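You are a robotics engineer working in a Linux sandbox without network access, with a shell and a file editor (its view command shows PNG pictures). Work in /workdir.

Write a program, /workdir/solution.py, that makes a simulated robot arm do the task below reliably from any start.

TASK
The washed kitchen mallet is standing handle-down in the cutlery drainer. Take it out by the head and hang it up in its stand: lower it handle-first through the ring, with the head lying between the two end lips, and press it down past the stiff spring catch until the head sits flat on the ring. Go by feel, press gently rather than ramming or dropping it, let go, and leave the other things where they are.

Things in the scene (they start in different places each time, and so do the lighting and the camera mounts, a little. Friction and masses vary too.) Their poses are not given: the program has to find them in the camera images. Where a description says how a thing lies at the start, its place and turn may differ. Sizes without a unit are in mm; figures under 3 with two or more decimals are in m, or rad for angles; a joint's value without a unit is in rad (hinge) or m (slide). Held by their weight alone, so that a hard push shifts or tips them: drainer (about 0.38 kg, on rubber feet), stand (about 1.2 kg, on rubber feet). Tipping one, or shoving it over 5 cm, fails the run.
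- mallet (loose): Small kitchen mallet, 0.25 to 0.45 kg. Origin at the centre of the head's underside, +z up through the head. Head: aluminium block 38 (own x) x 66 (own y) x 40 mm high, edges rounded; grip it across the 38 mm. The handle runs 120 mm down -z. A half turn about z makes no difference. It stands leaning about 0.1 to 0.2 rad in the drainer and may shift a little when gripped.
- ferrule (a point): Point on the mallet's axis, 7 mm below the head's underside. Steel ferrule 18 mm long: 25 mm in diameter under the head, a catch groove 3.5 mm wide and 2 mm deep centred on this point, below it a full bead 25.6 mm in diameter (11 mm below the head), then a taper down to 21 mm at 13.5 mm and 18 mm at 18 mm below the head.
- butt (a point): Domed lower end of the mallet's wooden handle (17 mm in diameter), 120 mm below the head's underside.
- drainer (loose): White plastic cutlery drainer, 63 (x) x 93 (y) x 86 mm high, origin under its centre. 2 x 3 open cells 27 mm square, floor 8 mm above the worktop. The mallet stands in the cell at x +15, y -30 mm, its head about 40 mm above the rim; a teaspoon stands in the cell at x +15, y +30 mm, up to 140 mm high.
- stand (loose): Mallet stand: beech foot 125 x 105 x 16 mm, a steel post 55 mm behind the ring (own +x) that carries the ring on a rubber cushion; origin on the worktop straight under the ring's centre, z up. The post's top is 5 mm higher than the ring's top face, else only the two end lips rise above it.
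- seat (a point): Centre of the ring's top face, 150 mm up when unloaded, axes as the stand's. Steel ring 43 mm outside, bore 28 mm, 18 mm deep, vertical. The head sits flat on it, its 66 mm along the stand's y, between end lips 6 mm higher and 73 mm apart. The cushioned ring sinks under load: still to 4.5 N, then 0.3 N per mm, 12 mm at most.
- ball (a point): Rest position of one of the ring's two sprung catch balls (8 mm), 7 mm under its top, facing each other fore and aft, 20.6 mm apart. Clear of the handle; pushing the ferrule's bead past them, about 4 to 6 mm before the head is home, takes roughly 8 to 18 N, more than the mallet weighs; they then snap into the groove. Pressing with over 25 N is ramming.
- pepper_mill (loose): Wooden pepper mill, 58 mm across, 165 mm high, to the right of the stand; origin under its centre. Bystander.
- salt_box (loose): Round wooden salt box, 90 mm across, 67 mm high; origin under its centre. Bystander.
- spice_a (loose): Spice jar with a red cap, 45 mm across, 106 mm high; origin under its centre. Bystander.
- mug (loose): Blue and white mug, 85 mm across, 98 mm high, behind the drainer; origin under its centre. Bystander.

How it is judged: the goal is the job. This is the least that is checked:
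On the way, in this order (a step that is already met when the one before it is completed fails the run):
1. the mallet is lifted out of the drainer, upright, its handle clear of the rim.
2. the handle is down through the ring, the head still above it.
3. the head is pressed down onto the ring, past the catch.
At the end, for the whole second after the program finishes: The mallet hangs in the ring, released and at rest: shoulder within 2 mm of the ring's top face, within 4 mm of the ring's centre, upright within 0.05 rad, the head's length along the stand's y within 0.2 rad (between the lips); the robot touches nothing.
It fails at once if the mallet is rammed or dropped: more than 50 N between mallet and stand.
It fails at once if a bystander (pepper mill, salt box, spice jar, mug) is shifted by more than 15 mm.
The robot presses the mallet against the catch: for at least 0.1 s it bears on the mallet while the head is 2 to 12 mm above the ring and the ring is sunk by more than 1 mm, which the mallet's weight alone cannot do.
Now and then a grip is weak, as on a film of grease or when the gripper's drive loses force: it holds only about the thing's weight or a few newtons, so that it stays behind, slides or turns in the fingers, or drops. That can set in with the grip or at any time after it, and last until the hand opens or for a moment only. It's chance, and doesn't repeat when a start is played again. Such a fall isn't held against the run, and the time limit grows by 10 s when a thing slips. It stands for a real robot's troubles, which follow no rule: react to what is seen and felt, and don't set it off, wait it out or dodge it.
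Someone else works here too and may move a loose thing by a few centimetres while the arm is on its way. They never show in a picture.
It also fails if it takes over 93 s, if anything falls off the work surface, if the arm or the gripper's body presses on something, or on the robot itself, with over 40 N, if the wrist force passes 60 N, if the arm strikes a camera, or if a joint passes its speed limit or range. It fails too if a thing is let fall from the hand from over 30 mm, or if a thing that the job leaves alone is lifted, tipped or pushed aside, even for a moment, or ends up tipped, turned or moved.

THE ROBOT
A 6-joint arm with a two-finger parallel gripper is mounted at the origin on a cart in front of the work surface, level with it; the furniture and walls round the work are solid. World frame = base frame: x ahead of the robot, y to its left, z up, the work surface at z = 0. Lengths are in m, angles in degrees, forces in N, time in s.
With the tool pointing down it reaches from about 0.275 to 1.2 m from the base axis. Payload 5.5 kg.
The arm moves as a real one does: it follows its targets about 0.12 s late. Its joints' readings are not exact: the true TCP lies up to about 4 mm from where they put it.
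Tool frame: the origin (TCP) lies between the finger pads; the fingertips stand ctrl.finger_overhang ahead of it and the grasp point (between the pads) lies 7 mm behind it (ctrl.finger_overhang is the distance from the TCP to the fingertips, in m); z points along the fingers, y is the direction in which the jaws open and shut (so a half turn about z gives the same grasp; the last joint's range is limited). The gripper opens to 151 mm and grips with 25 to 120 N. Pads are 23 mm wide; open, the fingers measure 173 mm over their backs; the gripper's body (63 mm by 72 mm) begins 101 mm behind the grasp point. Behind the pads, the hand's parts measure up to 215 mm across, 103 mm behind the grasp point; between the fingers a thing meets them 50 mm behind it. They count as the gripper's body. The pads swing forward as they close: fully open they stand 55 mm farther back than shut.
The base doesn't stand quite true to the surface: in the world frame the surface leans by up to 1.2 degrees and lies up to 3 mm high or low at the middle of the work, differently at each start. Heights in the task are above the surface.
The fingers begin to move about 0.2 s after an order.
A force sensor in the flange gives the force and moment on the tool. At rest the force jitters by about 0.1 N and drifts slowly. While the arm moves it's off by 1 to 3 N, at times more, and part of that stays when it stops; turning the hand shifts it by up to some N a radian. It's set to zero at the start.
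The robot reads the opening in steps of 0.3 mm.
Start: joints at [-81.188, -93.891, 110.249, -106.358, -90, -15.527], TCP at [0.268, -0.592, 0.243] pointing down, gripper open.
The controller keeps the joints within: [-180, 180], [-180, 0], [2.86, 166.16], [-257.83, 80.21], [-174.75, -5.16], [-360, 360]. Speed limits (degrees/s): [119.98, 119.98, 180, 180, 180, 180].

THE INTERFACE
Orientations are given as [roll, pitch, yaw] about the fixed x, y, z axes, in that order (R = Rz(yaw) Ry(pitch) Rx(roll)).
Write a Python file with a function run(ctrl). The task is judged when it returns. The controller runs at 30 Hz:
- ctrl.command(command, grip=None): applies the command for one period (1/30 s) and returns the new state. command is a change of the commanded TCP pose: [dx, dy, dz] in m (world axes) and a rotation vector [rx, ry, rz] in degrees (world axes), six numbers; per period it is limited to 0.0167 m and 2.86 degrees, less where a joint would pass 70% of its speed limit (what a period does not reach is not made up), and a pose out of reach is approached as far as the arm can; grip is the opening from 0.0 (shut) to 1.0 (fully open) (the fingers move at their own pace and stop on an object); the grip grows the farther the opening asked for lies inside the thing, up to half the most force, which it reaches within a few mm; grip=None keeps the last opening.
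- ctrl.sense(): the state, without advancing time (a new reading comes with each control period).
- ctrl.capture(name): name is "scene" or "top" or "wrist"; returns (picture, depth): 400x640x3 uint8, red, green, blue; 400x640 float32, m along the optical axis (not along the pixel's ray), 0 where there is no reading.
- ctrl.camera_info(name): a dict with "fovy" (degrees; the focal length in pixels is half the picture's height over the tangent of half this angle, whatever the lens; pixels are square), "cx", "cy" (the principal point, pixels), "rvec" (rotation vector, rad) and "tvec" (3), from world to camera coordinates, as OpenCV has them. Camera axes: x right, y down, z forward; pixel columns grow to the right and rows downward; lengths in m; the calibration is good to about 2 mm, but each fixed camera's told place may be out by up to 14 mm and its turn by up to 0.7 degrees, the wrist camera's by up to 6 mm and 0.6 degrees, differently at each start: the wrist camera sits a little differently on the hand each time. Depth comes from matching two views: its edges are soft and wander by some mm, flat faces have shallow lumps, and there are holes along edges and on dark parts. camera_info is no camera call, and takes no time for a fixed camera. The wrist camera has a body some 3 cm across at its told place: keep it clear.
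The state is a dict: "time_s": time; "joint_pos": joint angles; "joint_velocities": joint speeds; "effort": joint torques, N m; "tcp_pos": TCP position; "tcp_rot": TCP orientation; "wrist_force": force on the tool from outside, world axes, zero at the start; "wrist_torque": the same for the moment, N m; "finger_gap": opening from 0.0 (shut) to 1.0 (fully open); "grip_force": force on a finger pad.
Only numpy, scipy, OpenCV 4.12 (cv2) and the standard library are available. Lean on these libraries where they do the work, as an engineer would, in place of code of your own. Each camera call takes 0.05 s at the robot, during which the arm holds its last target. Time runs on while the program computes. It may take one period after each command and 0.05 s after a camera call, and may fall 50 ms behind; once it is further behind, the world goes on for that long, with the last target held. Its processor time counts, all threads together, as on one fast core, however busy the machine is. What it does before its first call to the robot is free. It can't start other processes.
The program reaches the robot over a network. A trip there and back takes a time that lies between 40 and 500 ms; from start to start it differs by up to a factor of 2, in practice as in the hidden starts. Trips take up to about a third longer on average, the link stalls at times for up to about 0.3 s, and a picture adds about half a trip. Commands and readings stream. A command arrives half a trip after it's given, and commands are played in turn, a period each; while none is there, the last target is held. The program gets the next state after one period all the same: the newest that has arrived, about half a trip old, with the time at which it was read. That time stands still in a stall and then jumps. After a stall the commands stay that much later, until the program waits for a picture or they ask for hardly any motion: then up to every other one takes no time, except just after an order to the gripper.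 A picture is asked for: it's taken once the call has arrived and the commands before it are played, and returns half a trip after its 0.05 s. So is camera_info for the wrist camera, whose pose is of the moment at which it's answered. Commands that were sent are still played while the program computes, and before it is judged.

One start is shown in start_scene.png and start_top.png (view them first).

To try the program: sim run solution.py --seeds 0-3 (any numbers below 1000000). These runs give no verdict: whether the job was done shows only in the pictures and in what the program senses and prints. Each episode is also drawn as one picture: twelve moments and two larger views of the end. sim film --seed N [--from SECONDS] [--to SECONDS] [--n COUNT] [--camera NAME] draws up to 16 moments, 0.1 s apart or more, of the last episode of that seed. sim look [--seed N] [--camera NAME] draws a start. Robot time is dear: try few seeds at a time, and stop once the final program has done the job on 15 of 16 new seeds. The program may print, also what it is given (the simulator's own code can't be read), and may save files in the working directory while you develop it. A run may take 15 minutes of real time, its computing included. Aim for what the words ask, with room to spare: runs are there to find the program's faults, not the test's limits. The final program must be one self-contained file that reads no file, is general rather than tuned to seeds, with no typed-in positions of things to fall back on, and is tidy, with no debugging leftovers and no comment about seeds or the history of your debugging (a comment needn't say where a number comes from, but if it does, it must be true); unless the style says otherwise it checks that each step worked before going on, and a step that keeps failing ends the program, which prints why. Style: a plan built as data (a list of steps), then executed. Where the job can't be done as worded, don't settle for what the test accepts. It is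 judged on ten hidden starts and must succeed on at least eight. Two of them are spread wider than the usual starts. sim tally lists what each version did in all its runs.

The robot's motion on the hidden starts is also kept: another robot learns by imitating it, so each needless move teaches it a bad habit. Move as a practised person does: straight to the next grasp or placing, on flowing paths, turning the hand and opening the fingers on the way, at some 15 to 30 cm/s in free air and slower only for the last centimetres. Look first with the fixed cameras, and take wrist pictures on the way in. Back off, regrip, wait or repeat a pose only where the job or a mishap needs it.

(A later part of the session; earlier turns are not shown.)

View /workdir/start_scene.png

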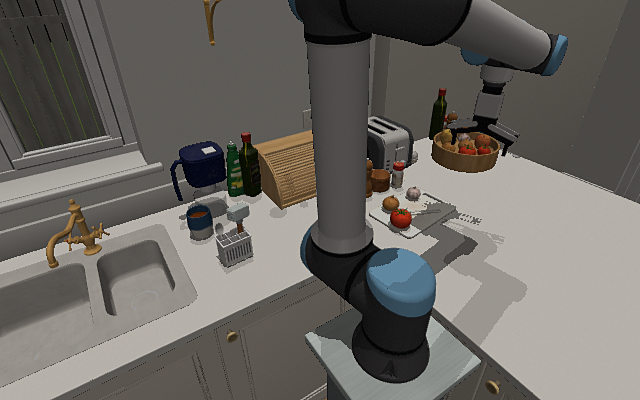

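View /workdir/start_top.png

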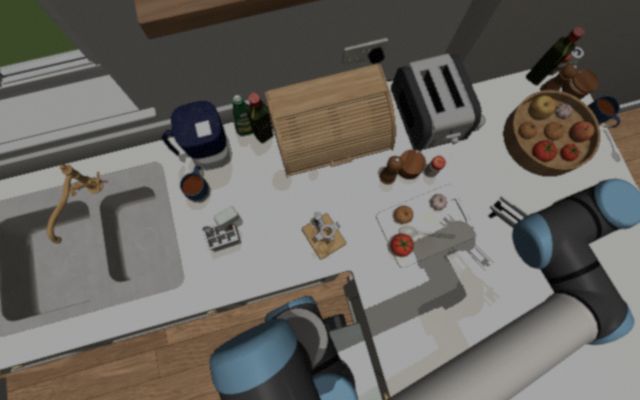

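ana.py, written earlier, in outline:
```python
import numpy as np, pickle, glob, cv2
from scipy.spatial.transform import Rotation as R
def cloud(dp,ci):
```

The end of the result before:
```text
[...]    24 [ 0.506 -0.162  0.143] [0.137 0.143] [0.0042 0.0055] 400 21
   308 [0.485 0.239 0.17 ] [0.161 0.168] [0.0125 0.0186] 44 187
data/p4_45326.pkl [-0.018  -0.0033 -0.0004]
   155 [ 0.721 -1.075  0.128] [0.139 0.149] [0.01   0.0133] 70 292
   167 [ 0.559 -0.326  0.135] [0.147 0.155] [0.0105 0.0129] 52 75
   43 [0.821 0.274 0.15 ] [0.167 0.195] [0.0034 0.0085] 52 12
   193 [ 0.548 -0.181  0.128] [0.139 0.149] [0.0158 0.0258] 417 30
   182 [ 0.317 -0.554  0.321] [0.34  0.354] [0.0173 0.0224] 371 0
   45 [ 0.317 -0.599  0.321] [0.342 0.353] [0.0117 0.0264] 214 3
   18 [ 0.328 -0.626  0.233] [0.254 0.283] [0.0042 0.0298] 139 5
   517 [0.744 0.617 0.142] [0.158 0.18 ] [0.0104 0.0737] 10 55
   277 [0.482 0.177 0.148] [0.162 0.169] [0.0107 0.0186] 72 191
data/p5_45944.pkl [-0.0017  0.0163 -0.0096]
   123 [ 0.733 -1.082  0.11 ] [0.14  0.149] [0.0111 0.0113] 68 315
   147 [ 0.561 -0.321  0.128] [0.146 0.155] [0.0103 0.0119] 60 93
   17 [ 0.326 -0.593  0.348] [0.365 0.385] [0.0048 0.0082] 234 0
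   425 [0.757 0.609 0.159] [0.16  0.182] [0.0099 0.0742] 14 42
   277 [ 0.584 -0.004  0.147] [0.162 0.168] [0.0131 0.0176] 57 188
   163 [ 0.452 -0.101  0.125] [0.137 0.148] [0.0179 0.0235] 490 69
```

```bash
cd /workdir; cat > probe2.py <<'E'
import numpy as np, pickle, time, os, cv2
from scipy.spatial.transform import Rotation as R
from scipy import ndimage as ni
def cloud(dp,ci):
    f=200/np.tan(np.radians(ci['fovy'])/2)
    v,u=np.mgrid[:400,:640]
    P=np.stack([(u-ci['cx'])/f*dp,(v-ci['cy'])/f*dp,dp],-1)
    return (P-ci['tvec'])@R.from_rotvec(ci['rvec']).as_matrix()
def plane(P):
    Q=P[(abs(P[:,2])<.04)][::7]
    A=np.c_[Q[:,:2],np.ones(len(Q))];k=np.ones(len(Q),bool)
    for t in (.02,.01,.006,.004,.004):
        c=np.linalg.lstsq(A[k],Q[k,2],rcond=None)[0];k=abs(A@c-Q[:,2])<t
    return c
def run(ctrl):
    s=ctrl.sense(); D={'log':[]}
    cur=[s['tcp_pos'].copy(),R.from_euler('xyz',s['tcp_rot'],degrees=True)]
    def cmd(d,g=None):
        s=ctrl.command(d,g);D['log'].append((cur[0].copy(),s));return s
    def move(p,r,T,g=None):
        p0,r0=cur;n=int(T*30);rv=(r*r0.inv()).as_rotvec(degrees=True);last=0
        for i in range(1,n+1):
            t=i/n;u=t**3*(10-15*t+6*t*t);cur[0]=p0+(p-p0)*u
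            cmd(np.r_[(p-p0)*(u-last),rv*(u-last)],g);last=u
        cur[1]=r
    def shot(k):
        for i in range(8):cmd(np.zeros(6))
        im,dp=ctrl.capture('wrist');s=ctrl.sense();D[k]=(im,dp,ctrl.camera_info('wrist'),s);print(k,s['time_s'],s['tcp_pos']-cur[0],s['wrist_force'],s['finger_gap'])
    shot('start')
    im,dp=ctrl.capture('top');ci=ctrl.camera_info('top');D['top']=(im,dp,ci);P=cloud(dp,ci)
    c=plane(P[(dp>0)&(P[...,0]>.3)&(P[...,0]<.9)&(abs(P[...,1])<.5)])
    h=P[...,2]-P[...,:2]@c[:2]-c[2];hi=(h>.12)&(dp>0)
    lab,n=ni.label(ni.binary_dilation(hi,iterations=2));B=[]
    for i in range(1,n+1):
        m=(lab==i)&hi
        if 60<m.sum()<420:
            ce=P[m].mean(0);near=(np.hypot(*(P[...,:2]-ce[:2]).transpose(2,0,1))<.06)&(dp>0)
            B.append((ce,np.median(h[m]),(near&(h>.009)&(h<.024)).sum()))
    st=max([b for b in B if b[1]<.16],key=lambda b:b[2])[0]
    ma=min(B,key=lambda b:abs(b[1]-.162))[0];print(st,ma)
    r=R.from_euler('xyz',[180,0,-90],degrees=True)
    move(np.array([st[0],st[1]+.03,.33]),r,2.2,.5);shot('stand')
    move(np.array([st[0],st[1],.22]),r,1,.5);shot('stand2')
    move(np.array([ma[0],ma[1]-.01,.25]),r,1.5,.5);shot('mallet')
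    move(np.array([ma[0],ma[1]-.01,.21]),r,.7,.5);shot('mallet2')
    move(np.array([ma[0],ma[1]-.01,.25]),r,1,.25);shot('shut')
    pickle.dump(D,open('data/w%d.pkl'%(time.time()*1000%10000000),'wb'))
E
sim run probe2.py --seeds 0-3; cat > show.py <<'E'
from ana import *
import sys
def pair(im,dp,lo=.15,hi=.6):
    c=cv2.applyColorMap(np.clip((dp-lo)/(hi-lo)*255,0,255).astype(np.uint8),cv2.COLORMAP_TURBO);c[dp==0]=0
    return np.hstack([im[...,::-1],c])
if __name__=='__main__':
  for i,f in enumerate(sorted(glob.glob('data/w*.pkl'))):
    d=pickle.load(open(f,'rb'))
    cv2.imwrite('pics/w%d.png'%i,np.vstack([pair(*d[k][:2]) for k in ('stand','stand2','mallet','shut')]))
E
python3 show.py
```

View /workdir/pics/w0.png

```text
seed 0: ran (11.96 s)
  peaks (forces smoothed over 0.04 s; joint_speed as a share of its limit): {'wrist_N': 1.91, 'joint_speed': 0.44}
  printed:
    start 0.4583 [ 3.06825325e-05 -7.94587993e-06  1.23783659e-05] [ 0.04893538 -0.17687848  0.05666129] 1.0003315649867375
    [ 0.52735183 -0.15708816  0.14676538] [0.58595115 0.26452801 0.17166662]
    stand 3.5833 [ 1.75052664e-05 -1.74797345e-05  5.77003927e-07] [ 2.25933965 -1.43149905  0.04338833] 0.4990053050397878
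    stand2 5.2333 [ 4.59512107e-06 -2.99428567e-05  1.77017417e-05] [ 2.38987418 -1.05932807  0.2099922 ] 0.4990053050397878
    mallet 7.4167 [-0.00040157 -0.00295552 -0.00019075] [ 2.40826805 -1.02734635 -0.33435815] 0.4990053050397878
    mallet2 8.775 [-0.00042315 -0.00292954 -0.00020292] [ 2.97736221 -1.0331223  -0.03066669] 0.4990053050397878
    shut 10.4417 [-0.00041143 -0.0029395  -0.00020189] [ 2.68922634 -0.88416998 -0.11174534] 0.25066312997347484
seed 1: ran (11.49 s)
  peaks (forces smoothed over 0.04 s; joint_speed as a share of its limit): {'wrist_N': 2.15, 'joint_speed': 0.48}
  printed:
    start 0.4417 [-5.12779570e-06 -9.19022521e-06  3.07319254e-05] [-0.06107869 -0.15786021 -0.02581115] 1.0003315649867375
    [ 0.44689751 -0.02497287  0.1300154 ] [0.44186035 0.25522199 0.15196511]
    stand 3.4333 [-0.0028413  -0.00942411 -0.00136459] [-1.90397459 -0.81177061 -0.03991452] 0.4990053050397878
    stand2 5.0167 [-0.00284838 -0.00942986 -0.00137722] [-1.6195042  -0.43575274  0.40661293] 0.4990053050397878
    mallet 7.125 [-0.00282697 -0.00941624 -0.00134915] [-1.29439248 -0.69836289  0.20555019] 0.4990053050397878
    mallet2 8.4167 [-0.00281193 -0.00944438 -0.00134704] [-1.62673513 -0.58314735  0.50655039] 0.4990053050397878
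    shut 10.025 [-0.00280815 -0.00942847 -0.00133857] [-1.92277775 -0.61748196 -0.17626482] 0.25066312997347484
seed 2: ran (12.16 s)
  peaks (forces smoothed over 0.04 s; joint_speed as a share of its limit): {'wrist_N': 2.19, 'joint_speed': 0.43}
  printed:
    start 0.4583 [ 9.34776984e-06 -2.29158632e-05  3.27233418e-05] [ 0.04424404  0.07106076 -0.05451253] 1.0003315649867375
    [ 0.53462331 -0.14566943  0.14406247] [0.4827739  0.24102889 0.17029116]
    stand 3.625 [-1.89670501e-06 -6.89450288e-06  1.65159930e-05] [-0.06147156 -1.19522523  0.03710982] 0.4990053050397878
    stand2 5.3167 [-2.44967283e-05  6.04276685e-06 -1.30002876e-05] [-0.15390704 -0.44056049  0.02872589] 0.4990053050397878
    mallet 7.5 [-2.25197455e-05 -2.55539393e-05 -1.50670395e-05] [-0.79479663 -0.89014847  0.18419719] 0.4990053050397878
    mallet2 8.9167 [-1.07955035e-05 -1.28955085e-05  1.25782953e-05] [-0.51722814 -1.13837589  0.12147057] 0.4990053050397878
    shut 10.6 [-1.09843840e-05 -1.75443881e-05  2.38189200e-05] [-0.58017825 -0.76913413 -0.25630957] 0.25066312997347484
seed 3: ran (11.41 s, 0.05 s of it while the program computed)
  peaks (forces smoothed over 0.04 s; joint_speed as a share of its limit): {'wrist_N': 1.27, 'joint_speed': 0.37}; upsets: ['stand was moved 25 mm at 4.2 s']
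  printed:
    start 0.4333 [-2.72577360e-05 -1.64412957e-05  2.20570682e-05] [-0.28338054 -0.07241594 -0.02759954] 1.0003315649867375
    [ 0.46405227 -0.13182844  0.13986694] [0.47053003 0.01464094 0.159702  ]
    stand 3.45 [-1.85941205e-05 -2.93808439e-06  1.06790936e-05] [ 0.1469054  -1.22765823 -0.38200704] 0.4990053050397878
    stand2 5.0417 [-1.54809930e-05  1.88470386e-05 -7.41942656e-06] [ 0.05484383 -0.27358493 -0.09223847] 0.4990053050397878
    mallet 7.1167 [-2.87465573e-05 -7.80216592e-06 -1.91156789e-06] [-0.03935473 -0.7766442  -0.49512918] 0.4990053050397878
    mallet2 8.3833 [-2.42850239e-05  8.68691939e-06  7.21273730e-06] [ 0.08500324 -0.87842187 -0.25882804] 0.4990053050397878
    shut 9.9667 [-1.83530374e-05  5.79901848e-07  2.61463884e-06] [ 0.46866457 -0.85737172 -0.81790031] 0.25066312997347484
seed 0 drawn, picture: /workdir/pics/film_10_0.png
seed 1 drawn, picture: /workdir/pics/film_10_1.png
seed 2 drawn, picture: /workdir/pics/film_10_2.png
seed 3 drawn, picture: /workdir/pics/film_10_3.png
4 run
```

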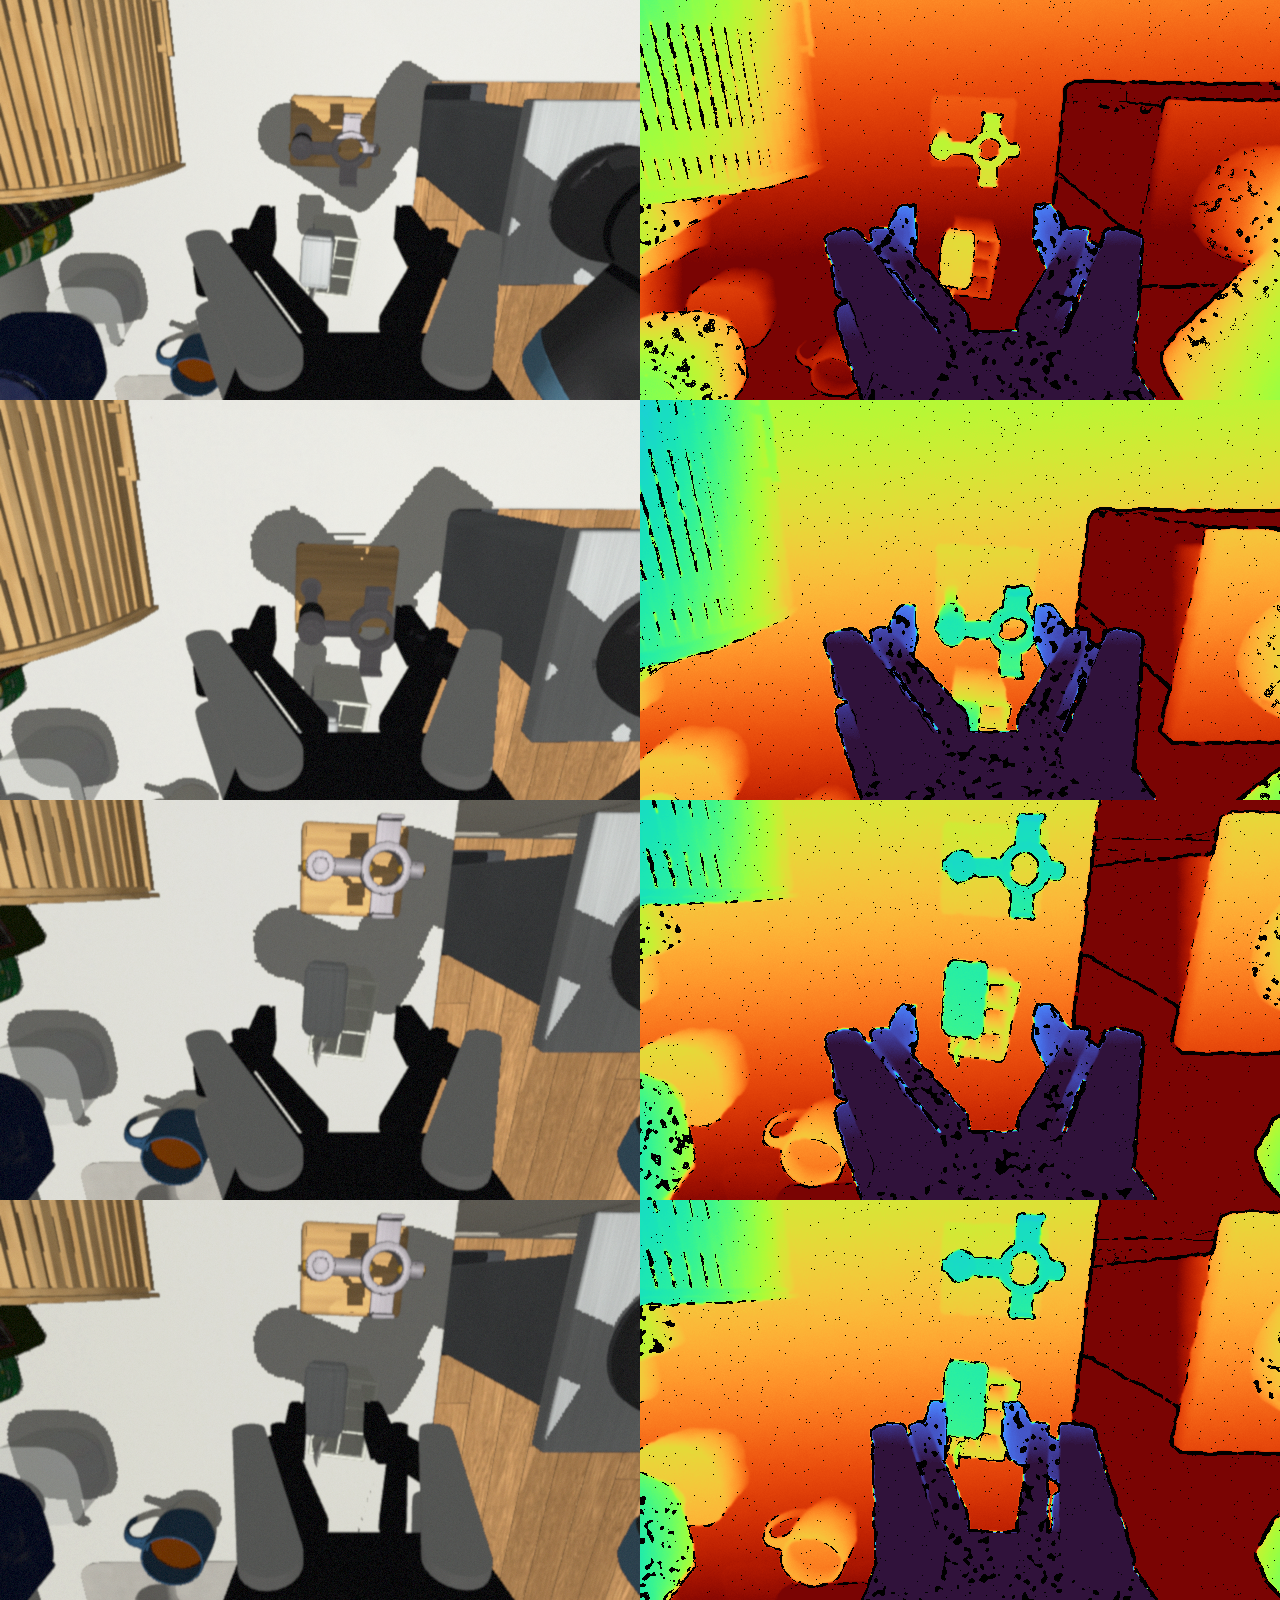

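```bash
cd /workdir; cat > z.py <<'E'
from ana import *
from probe2 import plane
from show import pair
fs=sorted(glob.glob('data/w*.pkl'))
def scat(P,c,a,b,ca,cb,half=.08,S=400,lo=None,col=None):
    im=np.zeros((S,S,3),np.uint8)
    for k in np.arange(-half,half,.01):
        q=int(round((k+half)/(2*half)*S));im[q%S,:]=50;im[:,q%S]=50
    u=((P[:,a]-ca+half)/(2*half)*S).astype(int);v=((cb+half-P[:,b])/(2*half)*S).astype(int)
    for x,y,cc in zip(u,v,c): cv2.circle(im,(int(x),int(y)),1,tuple(int(t) for t in cc),-1)
    return im
def turbo(z,lo,hi): return cv2.applyColorMap(np.clip((z-lo)/(hi-lo)*255,0,255).astype(np.uint8)[:,None],cv2.COLORMAP_TURBO)[:,0]
if __name__=='__main__':
  rows=[]
  for f in fs:
    d=pickle.load(open(f,'rb'));row=[]
    for k in ('stand2','mallet'):
        im,dp,ci,s=d[k];P=cloud(dp,ci);ok=dp>0
        c=plane(P[ok&(P[...,0]>.36)]);h=P[...,2]-P[...,:2]@c[:2]-c[2];print(k,c.round(4))
        t=s['tcp_pos'];m=ok&(h>.11)&(h<.18)&(abs(P[...,0]-t[0])<.08)&(abs(P[...,1]-t[1])<.08)
        Q=P[m];Q[:,2]=h[m]
        row.append(scat(Q,turbo(Q[:,2],.135,.17),0,1,t[0],t[1]))
        row.append(scat(Q,turbo(Q[:,0],t[0]-.05,t[0]+.05),1,2,t[1],.15))
    rows.append(np.hstack(row))
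  cv2.imwrite('pics/a.png',np.vstack(rows))
  rows=[]
  for f in fs:
    d=pickle.load(open(f,'rb'));row=[]
    for k in ('mallet','shut'):
        im,dp,ci,s=d[k];P=cloud(dp,ci);ok=dp>0
        T=R.from_euler('xyz',s['tcp_rot'],degrees=True).as_matrix();Q=(P[ok]-s['tcp_pos'])@T
        Q=Q[(Q[:,2]<.03)&(Q[:,2]>-.06)&(abs(Q[:,0])<.04)&(abs(Q[:,1])<.08)]
        row.append(scat(Q,turbo(Q[:,0],-.02,.03),1,2,0,0))
        row.append(scat(Q,turbo(Q[:,1],-.06,.06),0,2,0,0))
    rows.append(np.hstack(row))
  cv2.imwrite('pics/b.png',np.vstack(rows))
E
python3 z.py
```

View /workdir/pics/a.png

View /workdir/pics/b.png

View /workdir/pics/film_10_3.png

```text
stand2 [ 0.0216  0.0124 -0.0114]
mallet [ 0.021   0.0127 -0.012 ]
stand2 [-0.0174  0.0053  0.0086]
mallet [-0.0188  0.0071  0.0072]
stand2 [-0.0041  0.0172  0.0019]
mallet [-0.0065  0.0195  0.0014]
stand2 [0.0054 0.0169 0.0022]
mallet [0.0039 0.018  0.0001]
```

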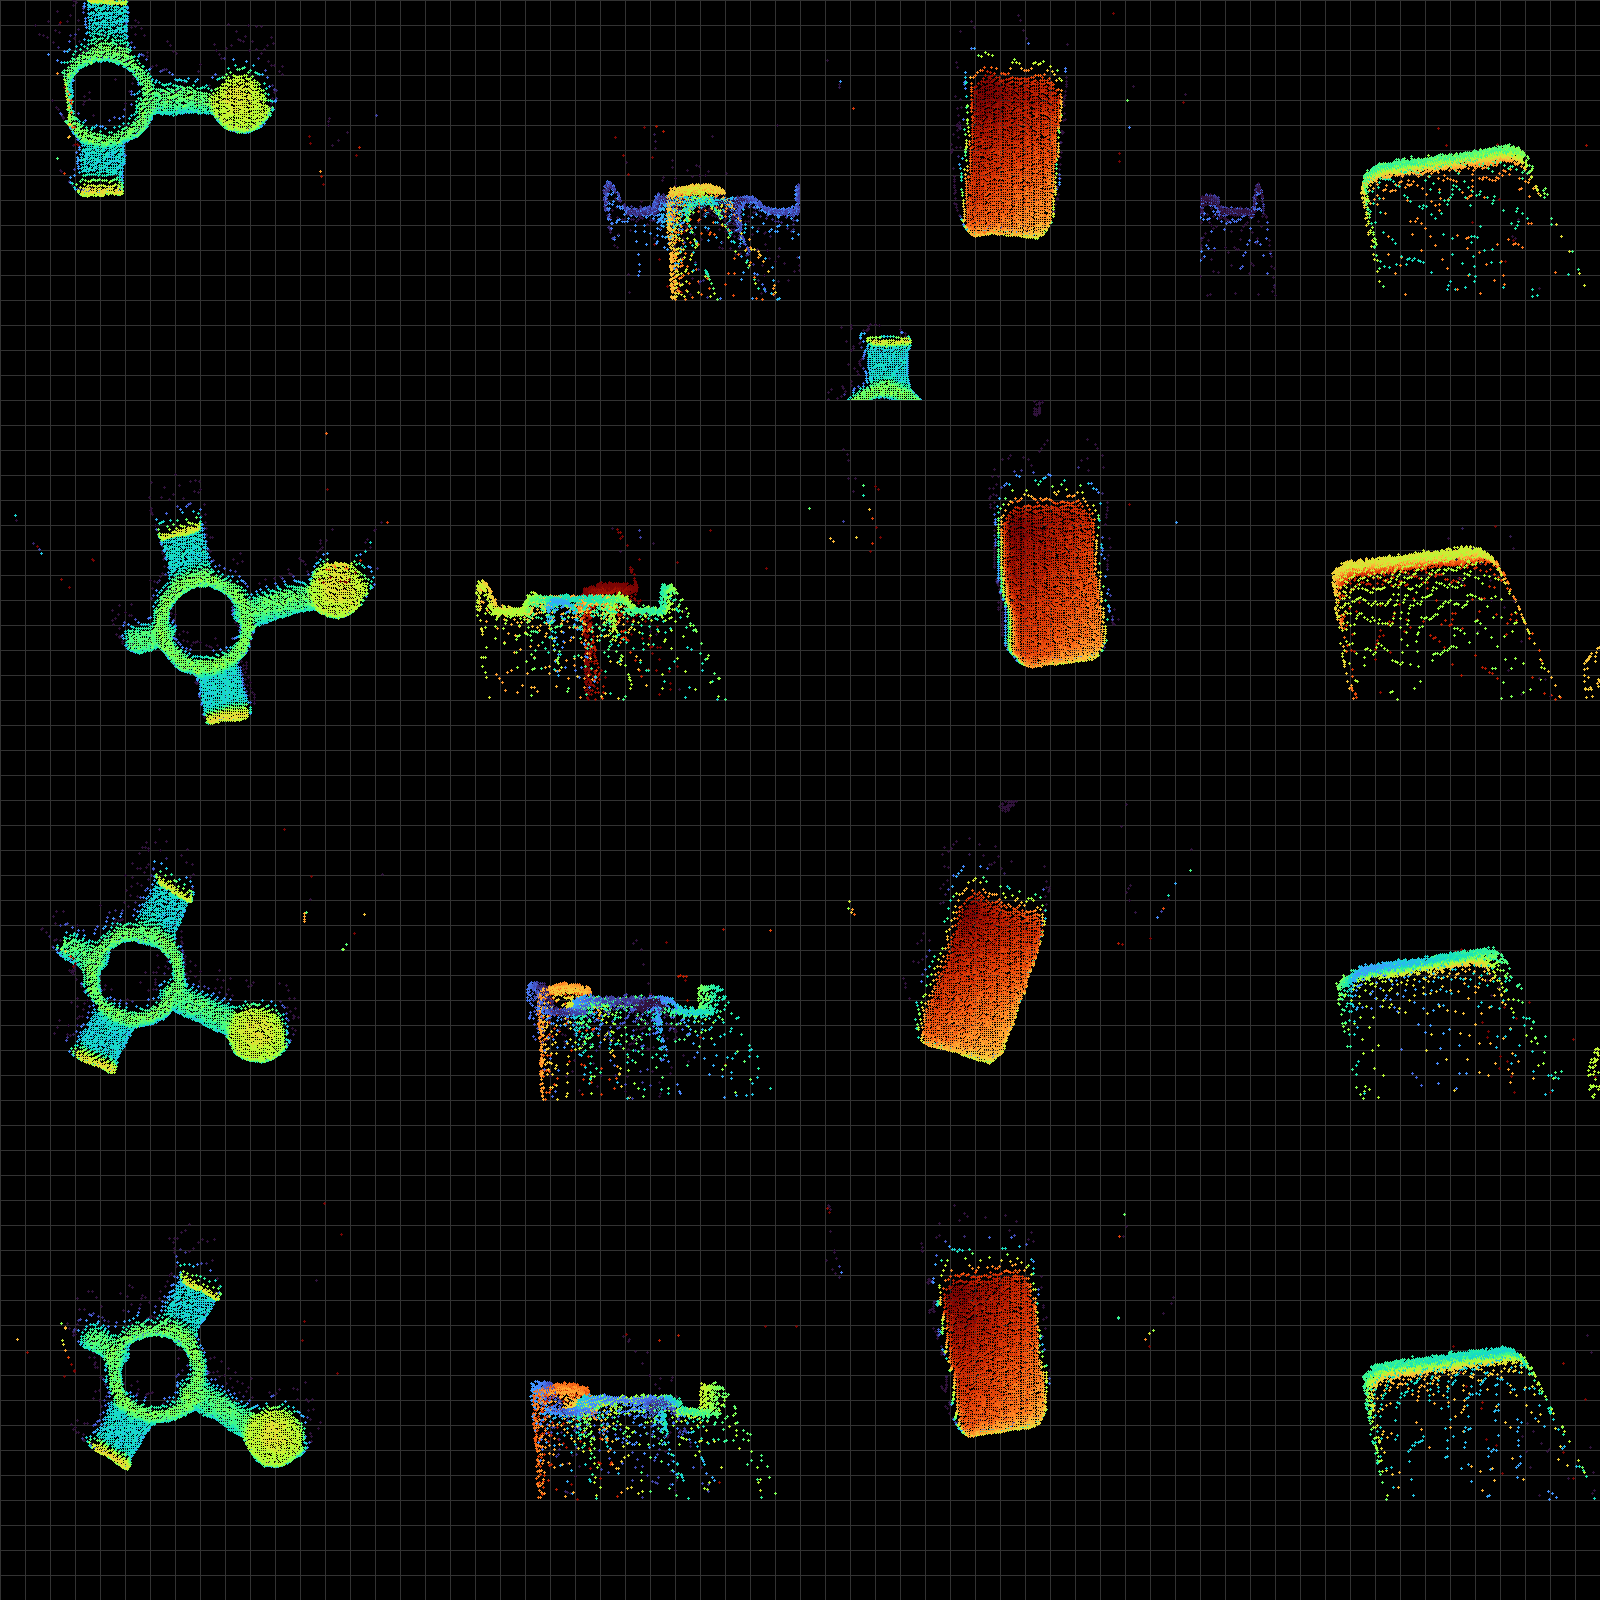

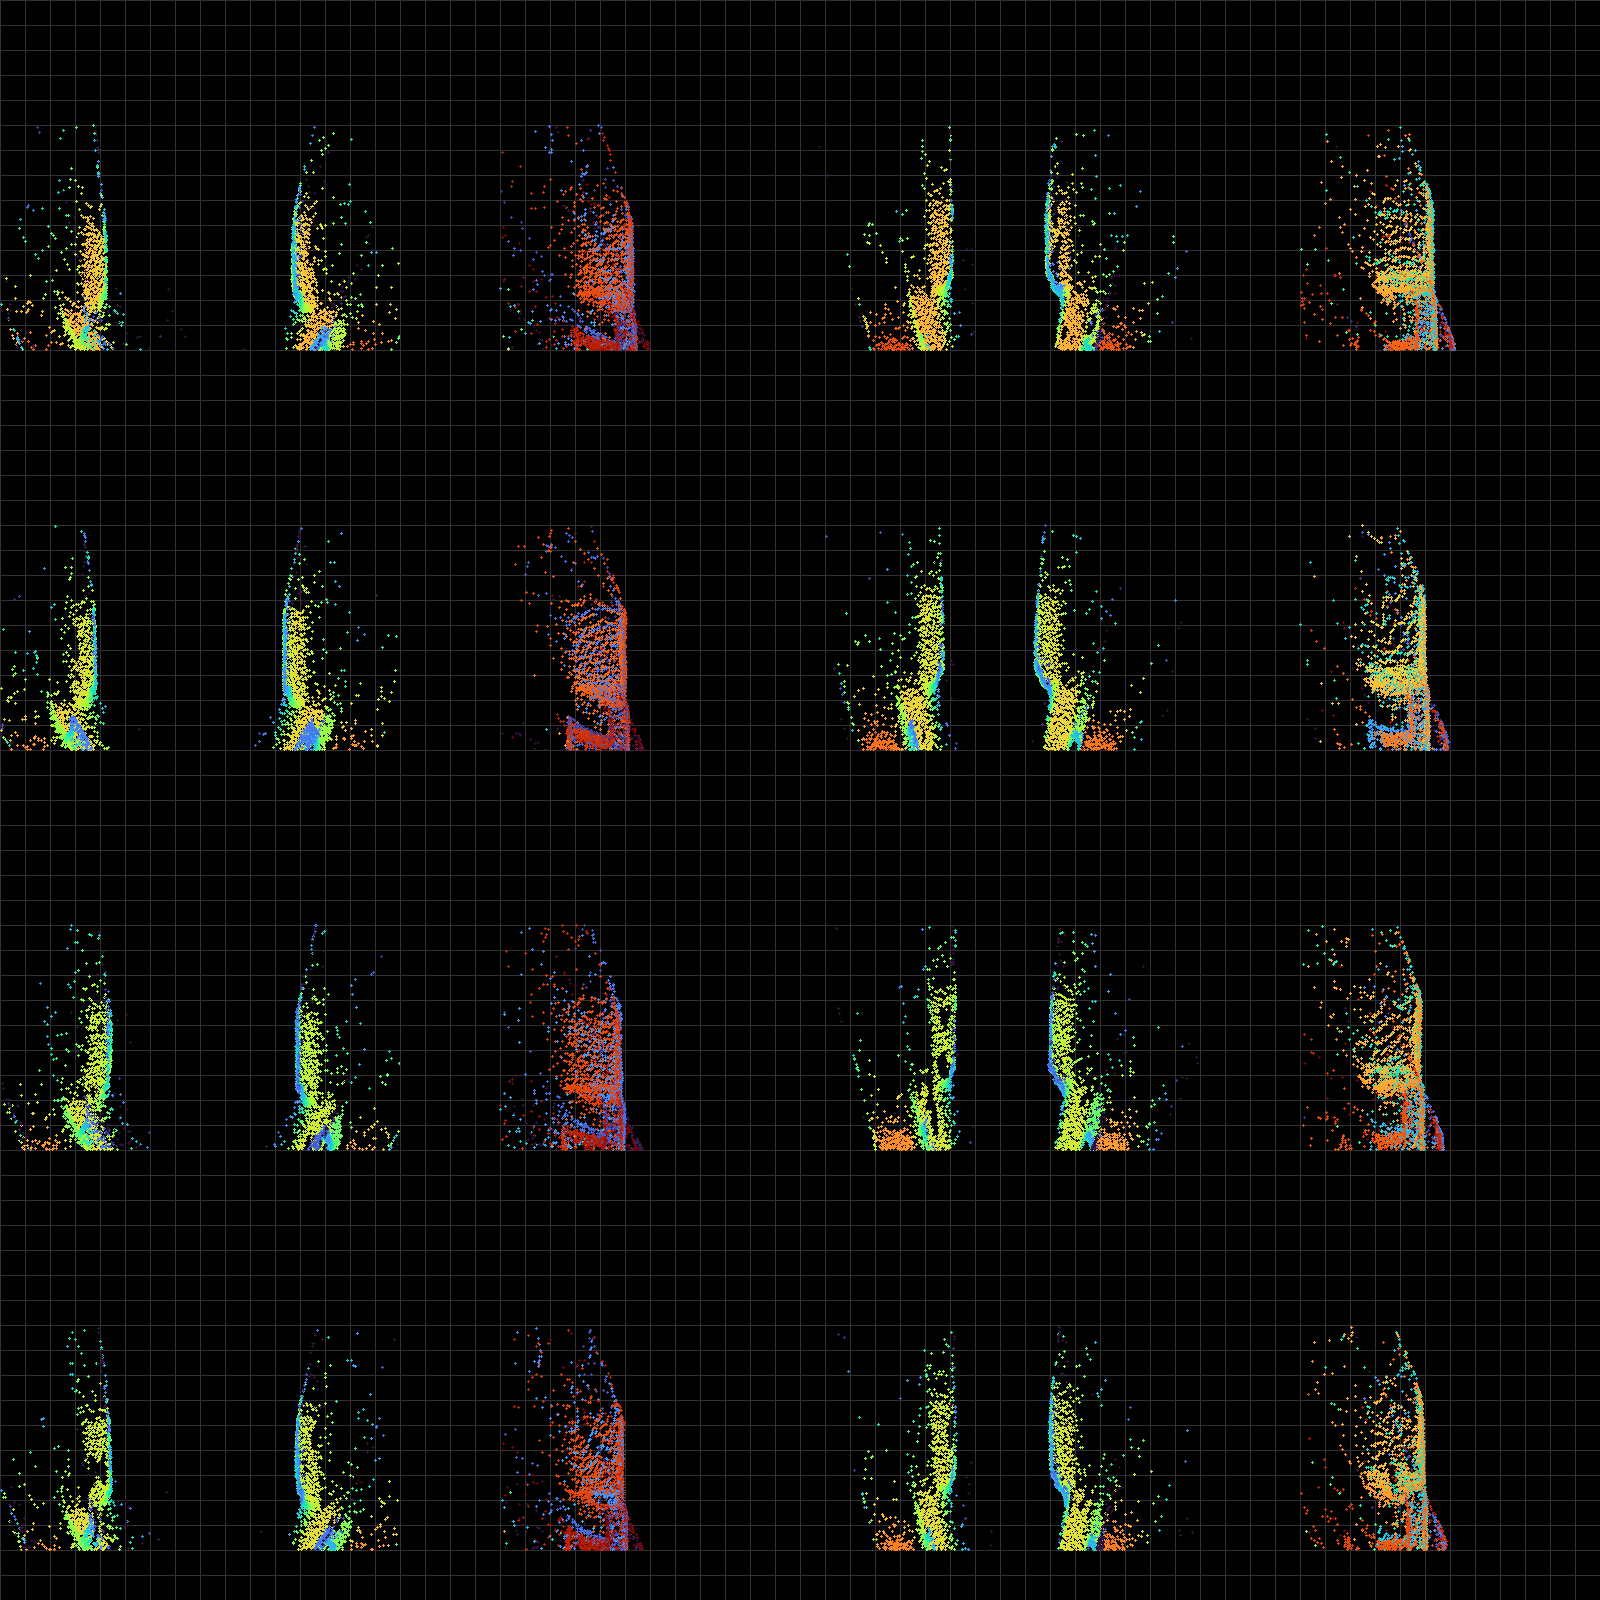

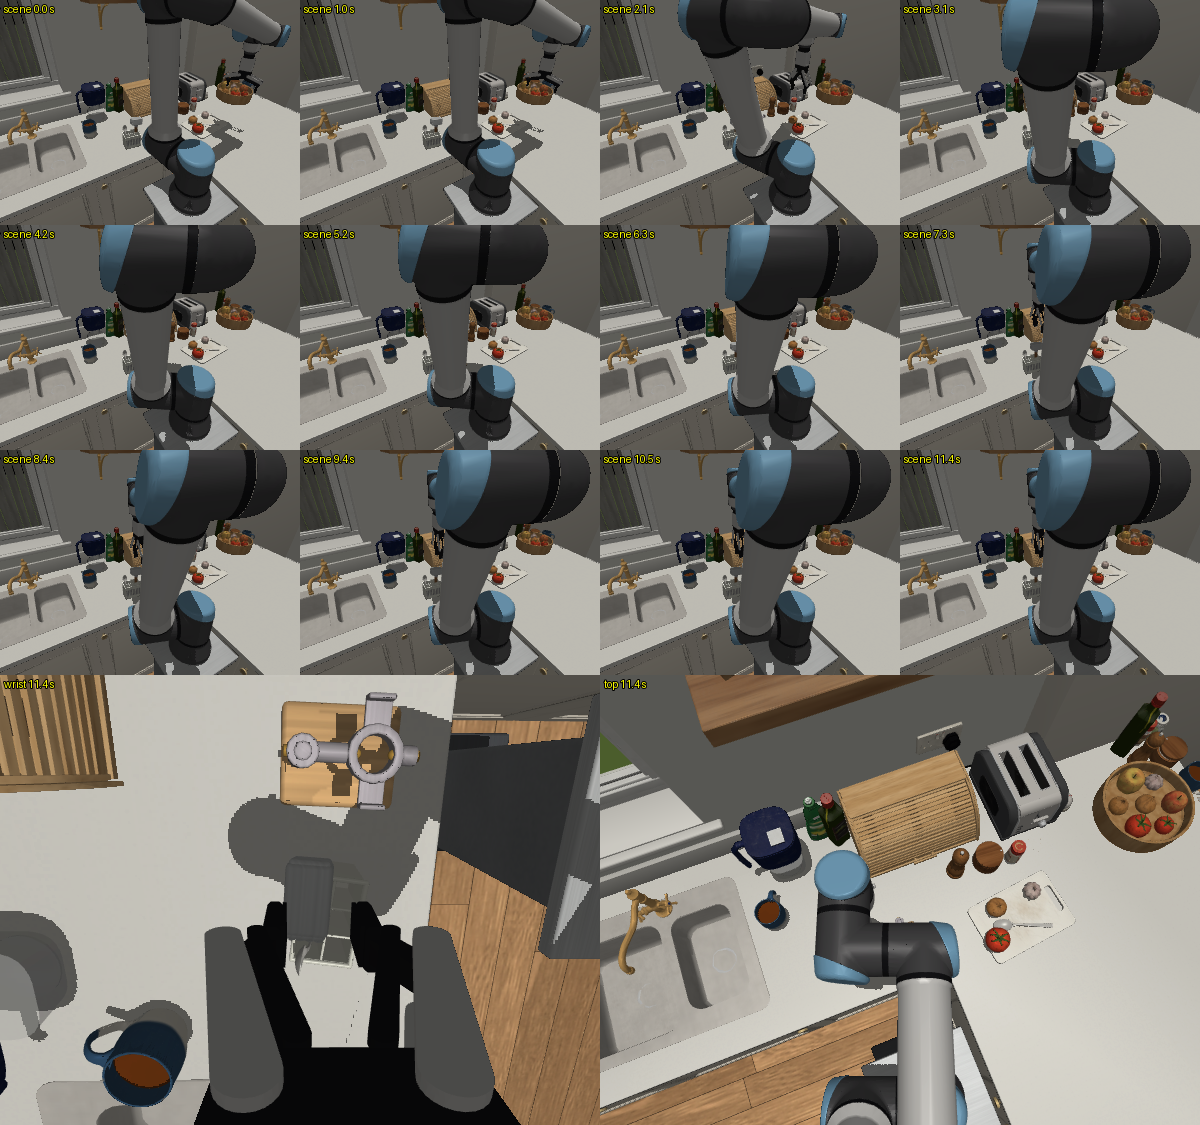

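```bash
cd /workdir; cat > p1_vision.py <<'E'
"""Take the mallet out of the drainer and hang it in its stand."""
from collections import Counter, namedtuple

import cv2
import numpy as np
from scipy import ndimage
from scipy.spatial.transform import Rotation

cv2.setNumThreads(1)

MM = 0.001
RATE = 30
UP = np.array([0.0, 0.0, 1.0])

# The things
HEAD_WIDTH, HEAD_LENGTH, HEAD_HEIGHT = 38 * MM, 66 * MM, 40 * MM
HANDLE_LENGTH, HANDLE_RADIUS = 120 * MM, 8.5 * MM
DRAINER_DEPTH = 78 * MM
HEAD_TOP_IN_DRAINER = 166 * MM
SEAT_HEIGHT = 150 * MM

# The hand
FULL_OPENING = 151 * MM
PAD_WIDTH = 23 * MM


# ---------------------------------------------------------------- geometry

def unit(v):
    return v / np.linalg.norm(v)


class Pose:
    """A rigid frame: a position and a matrix whose columns are its axes."""

    def __init__(self, pos=(0, 0, 0), rot=np.eye(3)):
        self.pos, self.rot = np.array(pos, float), np.array(rot, float)
        self.x, self.y, self.z = self.rot.T

    @staticmethod
    def from_axes(pos, z, x):
        """The frame with the given z axis and its x axis as near to x as can be."""
        z = unit(z)
        y = unit(np.cross(z, x))
        return Pose(pos, np.column_stack([np.cross(y, z), y, z]))

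    def __matmul__(self, other):
        return Pose(self.to_world(other.pos), self.rot @ other.rot)

    def inverse(self):
        return Pose(-self.pos @ self.rot, self.rot.T)

    def to_world(self, points):
        return np.asarray(points) @ self.rot.T + self.pos

    def to_local(self, points):
        return (points - self.pos) @ self.rot

    def shifted(self, offset):
        """Moved by an offset in world axes."""
        return Pose(self.pos + offset, self.rot)

    def moved(self, x=0.0, y=0.0, z=0.0, turn=0.0):
        """Moved along its own axes, then turned about its own z (degrees)."""
        return self @ Pose((x, y, z), Rotation.from_euler("z", turn, degrees=True).as_matrix())


def fit_plane(frame, points, tolerances):
    """The frame laid onto the plane through the points, dropping outliers in rounds."""
    local = frame.to_local(points)
    terms = np.column_stack([local[:, :2], np.ones(len(local))])
    coef = np.zeros(3)
    for tolerance in tolerances:
        near = np.abs(terms @ coef - local[:, 2]) < tolerance
        if near.sum() < 30:
            return None
        coef = np.linalg.lstsq(terms[near], local[near, 2], rcond=None)[0]
    return frame @ Pose.from_axes((0, 0, coef[2]), np.array([-coef[0], -coef[1], 1]), (1, 0, 0))


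# -------------------------------------------------------------- perception

class View:
    """A depth picture and the pose of the camera that took it."""

    def __init__(self, depth, info, camera):
        depth = np.where(depth > 0, depth, cv2.medianBlur(depth, 3))
        self.depth = np.where(depth > 0, depth, np.nan).astype(np.float32)
        self.focal = depth.shape[0] / 2 / np.tan(np.radians(info["fovy"]) / 2)
        self.centre = np.array([info["cx"], info["cy"]])
        self.camera = camera

    def points(self, stride=1):
        rows, cols = np.nonzero(np.isfinite(self.depth[::stride, ::stride]))
        rows, cols = rows * stride, cols * stride
        rays = np.column_stack([(np.column_stack([cols, rows]) - self.centre) / self.focal,
                                np.ones(len(rows))])
        return self.camera.to_world(rays * self.depth[rows, cols, None])

    def relief(self, plane, reach, cell):
        """For a square grid on the plane, how far above it the sight line through each cell ends."""
        ticks = grid_ticks(reach, cell)
        seen = self.camera.inverse() @ plane
        grid = (seen.pos + ticks[None, :, None] * seen.x + ticks[:, None, None] * seen.y)
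        pixels = (grid[..., :2] / grid[..., 2:] * self.focal + self.centre).astype(np.float32)
        depth = cv2.remap(self.depth, pixels, None, cv2.INTER_LINEAR, borderValue=np.nan)
        return plane.to_local(self.camera.pos)[2] * (1 - depth / grid[..., 2])


def grid_ticks(reach, cell):
    count = int(round(reach / cell))
    return (np.arange(-count, count + 1) * cell).astype(np.float32)


def camera_pose(info):
    return Pose(info["tvec"], Rotation.from_rotvec(info["rvec"]).as_matrix()).inverse()


def box(x, y, half_x, half_y):
    return np.maximum(np.abs(x) - half_x, np.abs(y) - half_y)


def head_outline(x, y):
    """Signed distance to the outline of the head's top face."""
    return box(x, y, HEAD_WIDTH / 2, HEAD_LENGTH / 2)


def stand_outline(x, y):
    """Signed distance to the outline of the ring, its lip arms, its catch housings and the post."""
    radius = np.hypot(x, y)
    parts = [radius - 21.5 * MM,
             box(x, y, 9 * MM, 39.5 * MM),
             box(x - 11 * MM, y, 44 * MM, 6 * MM),
             np.hypot(x - 55 * MM, y) - 13 * MM]
    return np.maximum(np.minimum.reduce(parts), 14 * MM - radius)


Shape = namedtuple("Shape", "outline radius")
HEAD = Shape(head_outline, 48 * MM)
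STAND = Shape(stand_outline, 78 * MM)


def peak_offset(before, at, after):
    """Where the parabola through three samples peaks, relative to the middle one."""
    bend = before - 2 * at + after
    return float(np.clip((before - after) / (2 * bend), -1, 1)) if bend < 0 else 0.0


def match(view, shape, plane, reach, turns, cell, tolerance):
    """Slide and turn a shape in a plane to where the depth picture bears it out best.

    A cell counts for the shape if a surface is seen in the plane, against it if the camera
    sees on through the plane, and not at all if it is hidden. Returns pose and score (up to 1).
    """
    ticks = grid_ticks(shape.radius, cell)
    shifts = grid_ticks(reach, cell)
    relief = view.relief(plane, ticks[-1] + shifts[-1], cell)
    evidence = np.where(relief < tolerance, np.clip(4 + 4 * relief / tolerance, -1, 1), 0)
    evidence = evidence.astype(np.float32)
    x, y = np.meshgrid(ticks, ticks)
    scores = []
    for turn in np.radians(turns):
        cos, sin = np.float32(np.cos(turn)), np.float32(np.sin(turn))
        distance = shape.outline(cos * x + sin * y, cos * y - sin * x)
        template = np.clip(-distance / max(cell, 2.5 * MM), -1, 1)
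        template *= np.clip((9 * MM - distance) / cell, 0, 1)
        scores.append(cv2.matchTemplate(evidence, template / np.abs(template).sum(), cv2.TM_CCORR))
    scores = np.pad(scores, 1, mode="reflect")
    k, row, col = np.add(np.unravel_index(scores[1:-1, 1:-1, 1:-1].argmax(),
                                          (len(turns), len(shifts), len(shifts))), 1)
    turn = np.interp(k - 1 + peak_offset(*scores[k - 1:k + 2].max(axis=(1, 2))),
                     range(len(turns)), turns)
    found = plane.moved(shifts[col - 1] + cell * peak_offset(*scores[k, row, col - 1:col + 2]),
                        shifts[row - 1] + cell * peak_offset(*scores[k, row - 1:row + 2, col]),
                        turn=turn)
    return found, float(scores[k, row, col])


def find_worktop(view, near, reach):
    """A frame on the worktop, under the given point."""
    points = view.points(4)
    points = points[np.linalg.norm(points[:, :2] - near[:2], axis=1) < reach]
    return fit_plane(Pose((near[0], near[1], 0)), points,
                     np.array([40, 20, 10, 6, 4, 3, 3]) * MM)


def find_head(view, guess, reach, turns):
    """The frame of the head's top face near a guess, and its score."""
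    top, score = match(view, HEAD, guess, reach, turns, 2 * MM, 14 * MM)
    points = view.points()
    points = points[np.abs(points - top.pos).max(axis=1) < 60 * MM]
    for tolerances in (np.array([20, 8, 4, 2]) * MM, np.array([3, 1.5]) * MM):
        local = top.to_local(points)
        top = fit_plane(top, points[head_outline(local[:, 0], local[:, 1]) < -5 * MM], tolerances)
        if top is None:
            return None, 0.0
        top, score = match(view, HEAD, top, 8 * MM, np.arange(-9, 10, 3), MM, 4 * MM)
    return top, score


def find_seat(view, guess, reach, turns):
    """The frame of the ring's top face near a guess, and its score."""
    worktop = find_worktop(view, guess.pos, 0.3)
    if worktop is None:
        return None, 0.0
    seat = Pose.from_axes(worktop.to_world((0, 0, SEAT_HEIGHT)), worktop.z, guess.x)
    seat, _ = match(view, STAND, seat, reach, turns, 2 * MM, 12 * MM)
    seat, _ = match(view, STAND, seat, 4 * MM, np.arange(-6, 7, 2), MM, 10 * MM)
    return match(view, STAND, seat, 3 * MM, np.arange(-1, 2), MM, 10 * MM)


def camera_offset(view, tool, gap):
    """How far beside their true place the wrist camera sees the pads, in the tool's axes."""
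    x, y, z = tool.to_local(view.points()).T
    pads = (np.abs(x) < 25 * MM) & (z > -30 * MM) & (z < -10 * MM)
    faces, fronts = [], []
    for side in (-1, 1):
        pad = pads & (np.abs(side * y - gap / 2 - 4 * MM) < 14 * MM)
        if pad.sum() < 40:
            return None
        faces.append(side * np.percentile(side * y[pad], 15))
        fronts.append(np.percentile(x[pad], 80))
    return np.array([np.mean(fronts) - PAD_WIDTH / 2, np.mean(faces), 0])
E
cat > t1.py <<'E'
import glob,pickle,time
from p1_vision import *
np.set_printoptions(precision=4,suppress=True)
yaw=lambda p:round(np.degrees(np.arctan2(p.x[1],p.x[0])),1)
def survey(d):
    im,dp,ci=d['top'];v=View(dp,ci,camera_pose(ci));t=time.process_time()
    w=find_worktop(v,np.array([.55,0,0]),.5)
    h,hs=match(v,HEAD,w.moved(z=.163),.55,np.arange(-90,90,15),4*MM,15*MM)
    s,ss=match(v,STAND,w.moved(z=.147),.55,np.arange(-180,180,15),4*MM,20*MM)
    print('TOP head',h.pos,yaw(h),round(hs,2),'stand',s.pos,yaw(s),round(ss,2),time.process_time()-t)
    return h,s
for f in sorted(glob.glob('data/p*.pkl')): survey(pickle.load(open(f,'rb')))
for f in sorted(glob.glob('data/w*.pkl')):
    d=pickle.load(open(f,'rb'));h,s=survey(d)
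    for k in ('stand','stand2','mallet','mallet2','shut'):
        im,dp,ci,st=d[k];v=View(dp,ci,camera_pose(ci));tool=Pose(st['tcp_pos'],Rotation.from_euler('xyz',st['tcp_rot'],degrees=True).as_matrix())
        t=time.process_time();o=camera_offset(v,tool,st['finger_gap']*.151);t1=time.process_time()
        if k.startswith('stand'): r,sc=find_seat(v,s,.07,np.arange(-30,31,7.5))
        else: r,sc=find_head(v,Pose.from_axes([*h.pos[:2],.166],UP,h.x),.07,np.arange(-30,31,10))
        print('  ',k,o*1000,r.pos,r.z,yaw(r),round(sc,2),round(t1-t,3),round(time.process_time()-t1,3))
E
OMP_NUM_THREADS=1 python3 t1.py
```

```text
TOP head [0.4429 0.2543 0.1554] 3.6 0.79 stand [ 0.4319 -0.0304  0.1369] 15.1 0.63 0.16861989700000002
TOP head [0.4737 0.01   0.1644] 0.4 0.74 stand [ 0.4378 -0.1253  0.1483] 0.3 0.58 0.13945069899999996
TOP head [0.5854 0.2629 0.1769] 8.6 0.74 stand [ 0.5125 -0.1485  0.1562] -29.0 0.57 0.14167953899999985
TOP head [0.4836 0.2381 0.1767] -19.6 0.82 stand [ 0.5177 -0.1369  0.1538] -29.9 0.55 0.14224981800000003
TOP head [0.4849 0.1729 0.1532] -1.4 0.76 stand [ 0.5353 -0.1717  0.1371] -25.8 0.5 0.150353191
TOP head [ 0.5828 -0.0077  0.1521] -12.3 0.82 stand [ 0.4386 -0.0987  0.1348] -15.3 0.68 0.15105006100000007
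TOP head [0.47   0.0137 0.1647] 0.4 0.76 stand [ 0.4347 -0.1238  0.1486] -2.6 0.53 0.15423498300000005
   stand [ 0.5721 -0.3968  0.    ] [ 0.4394 -0.1114  0.1466] [-0.0215 -0.0123  0.9997] -2.8 0.89 0.067 0.082
   stand2 [ 0.6314 -0.2387  0.    ] [ 0.4269 -0.0917  0.1467] [-0.0218 -0.0122  0.9997] -2.5 0.73 0.061 0.082
   mallet [ 0.8394 -0.2398  0.    ] [0.4759 0.0207 0.1632] [ 0.1062 -0.1561  0.982 ] -3.0 0.9 0.056 0.107
   mallet2 [ 0.7568 -0.2421  0.    ] [0.4758 0.0205 0.1632] [ 0.1102 -0.1567  0.9815] -2.0 0.9 0.063 0.1
   shut [ 1.0708 -0.3043  0.    ] [0.4754 0.0209 0.1633] [ 0.1084 -0.1543  0.9821] -0.4 0.81 0.059 0.102
TOP head [0.4445 0.256  0.155 ] 11.3 0.75 stand [ 0.4312 -0.0302  0.1371] 16.0 0.6 0.1463680209999998
   stand [-2.1656 -4.3442  0.    ] [ 0.4458 -0.0432  0.1502] [ 0.0174 -0.0048  0.9998] 15.0 0.91 0.053 0.072
   stand2 [-2.1766 -4.1797  0.    ] [ 0.4458 -0.0443  0.1506] [ 0.0172 -0.0051  0.9998] 14.4 0.88 0.052 0.084
   mallet [-2.0416 -4.164   0.    ] [0.4609 0.241  0.1656] [ 0.163  -0.1089  0.9806] 6.8 0.91 0.058 0.093
   mallet2 [-2.2513 -4.1643  0.    ] [0.4606 0.2411 0.1658] [ 0.1621 -0.1108  0.9805] 7.5 0.93 0.054 0.103
   shut [-2.0946 -4.4104  0.    ] [0.4612 0.2414 0.1656] [ 0.1628 -0.1108  0.9804] 5.7 0.8 0.06 0.094
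TOP head [0.4824 0.234  0.1763] -17.5 0.74 stand [ 0.5196 -0.1373  0.1541] -26.1 0.5 0.1437042380000002
   stand [-4.0437  1.2352  0.    ] [ 0.5075 -0.1355  0.1476] [ 0.0041 -0.0174  0.9998] -25.8 0.91 0.052 0.072
   stand2 [-4.0202  1.4201  0.    ] [ 0.5091 -0.1371  0.1475] [ 0.0041 -0.0173  0.9998] -25.3 0.86 0.052 0.075
   mallet [-4.0167  1.4583  0.    ] [0.476  0.2375 0.1669] [ 0.1164 -0.1923  0.9744] -17.3 0.89 0.046 0.09
   mallet2 [-3.9303  1.328   0.    ] [0.476  0.2375 0.167 ] [ 0.1145 -0.1925  0.9746] -18.6 0.91 0.056 0.095
   shut [-3.984   0.9187  0.    ] [0.4761 0.2378 0.167 ] [ 0.1126 -0.1882  0.9756] -19.1 0.84 0.053 0.089
TOP head [0.5867 0.2604 0.1767] 8.0 0.79 stand [ 0.5119 -0.149   0.1559] -28.4 0.58 0.13735629999999954
   stand [-2.8008  1.1324  0.    ] [ 0.5103 -0.1453  0.1523] [-0.0053 -0.0168  0.9998] -28.3 0.86 0.056 0.069
   stand2 [-3.1064  1.247   0.    ] [ 0.51   -0.1467  0.1525] [-0.0053 -0.0169  0.9998] -28.8 0.86 0.052 0.069
   mallet [-2.974   1.3765  0.    ] [0.5846 0.269  0.1722] [ 0.1461 -0.1289  0.9808] 9.3 0.9 0.052 0.097
   mallet2 [-2.69    1.3786  0.    ] [0.5836 0.2686 0.1722] [ 0.148  -0.1281  0.9807] 8.5 0.91 0.052 0.089
   shut [-2.4362  1.0108  0.    ] [0.5843 0.2682 0.172 ] [ 0.1476 -0.1319  0.9802] 6.9 0.81 0.053 0.091
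```

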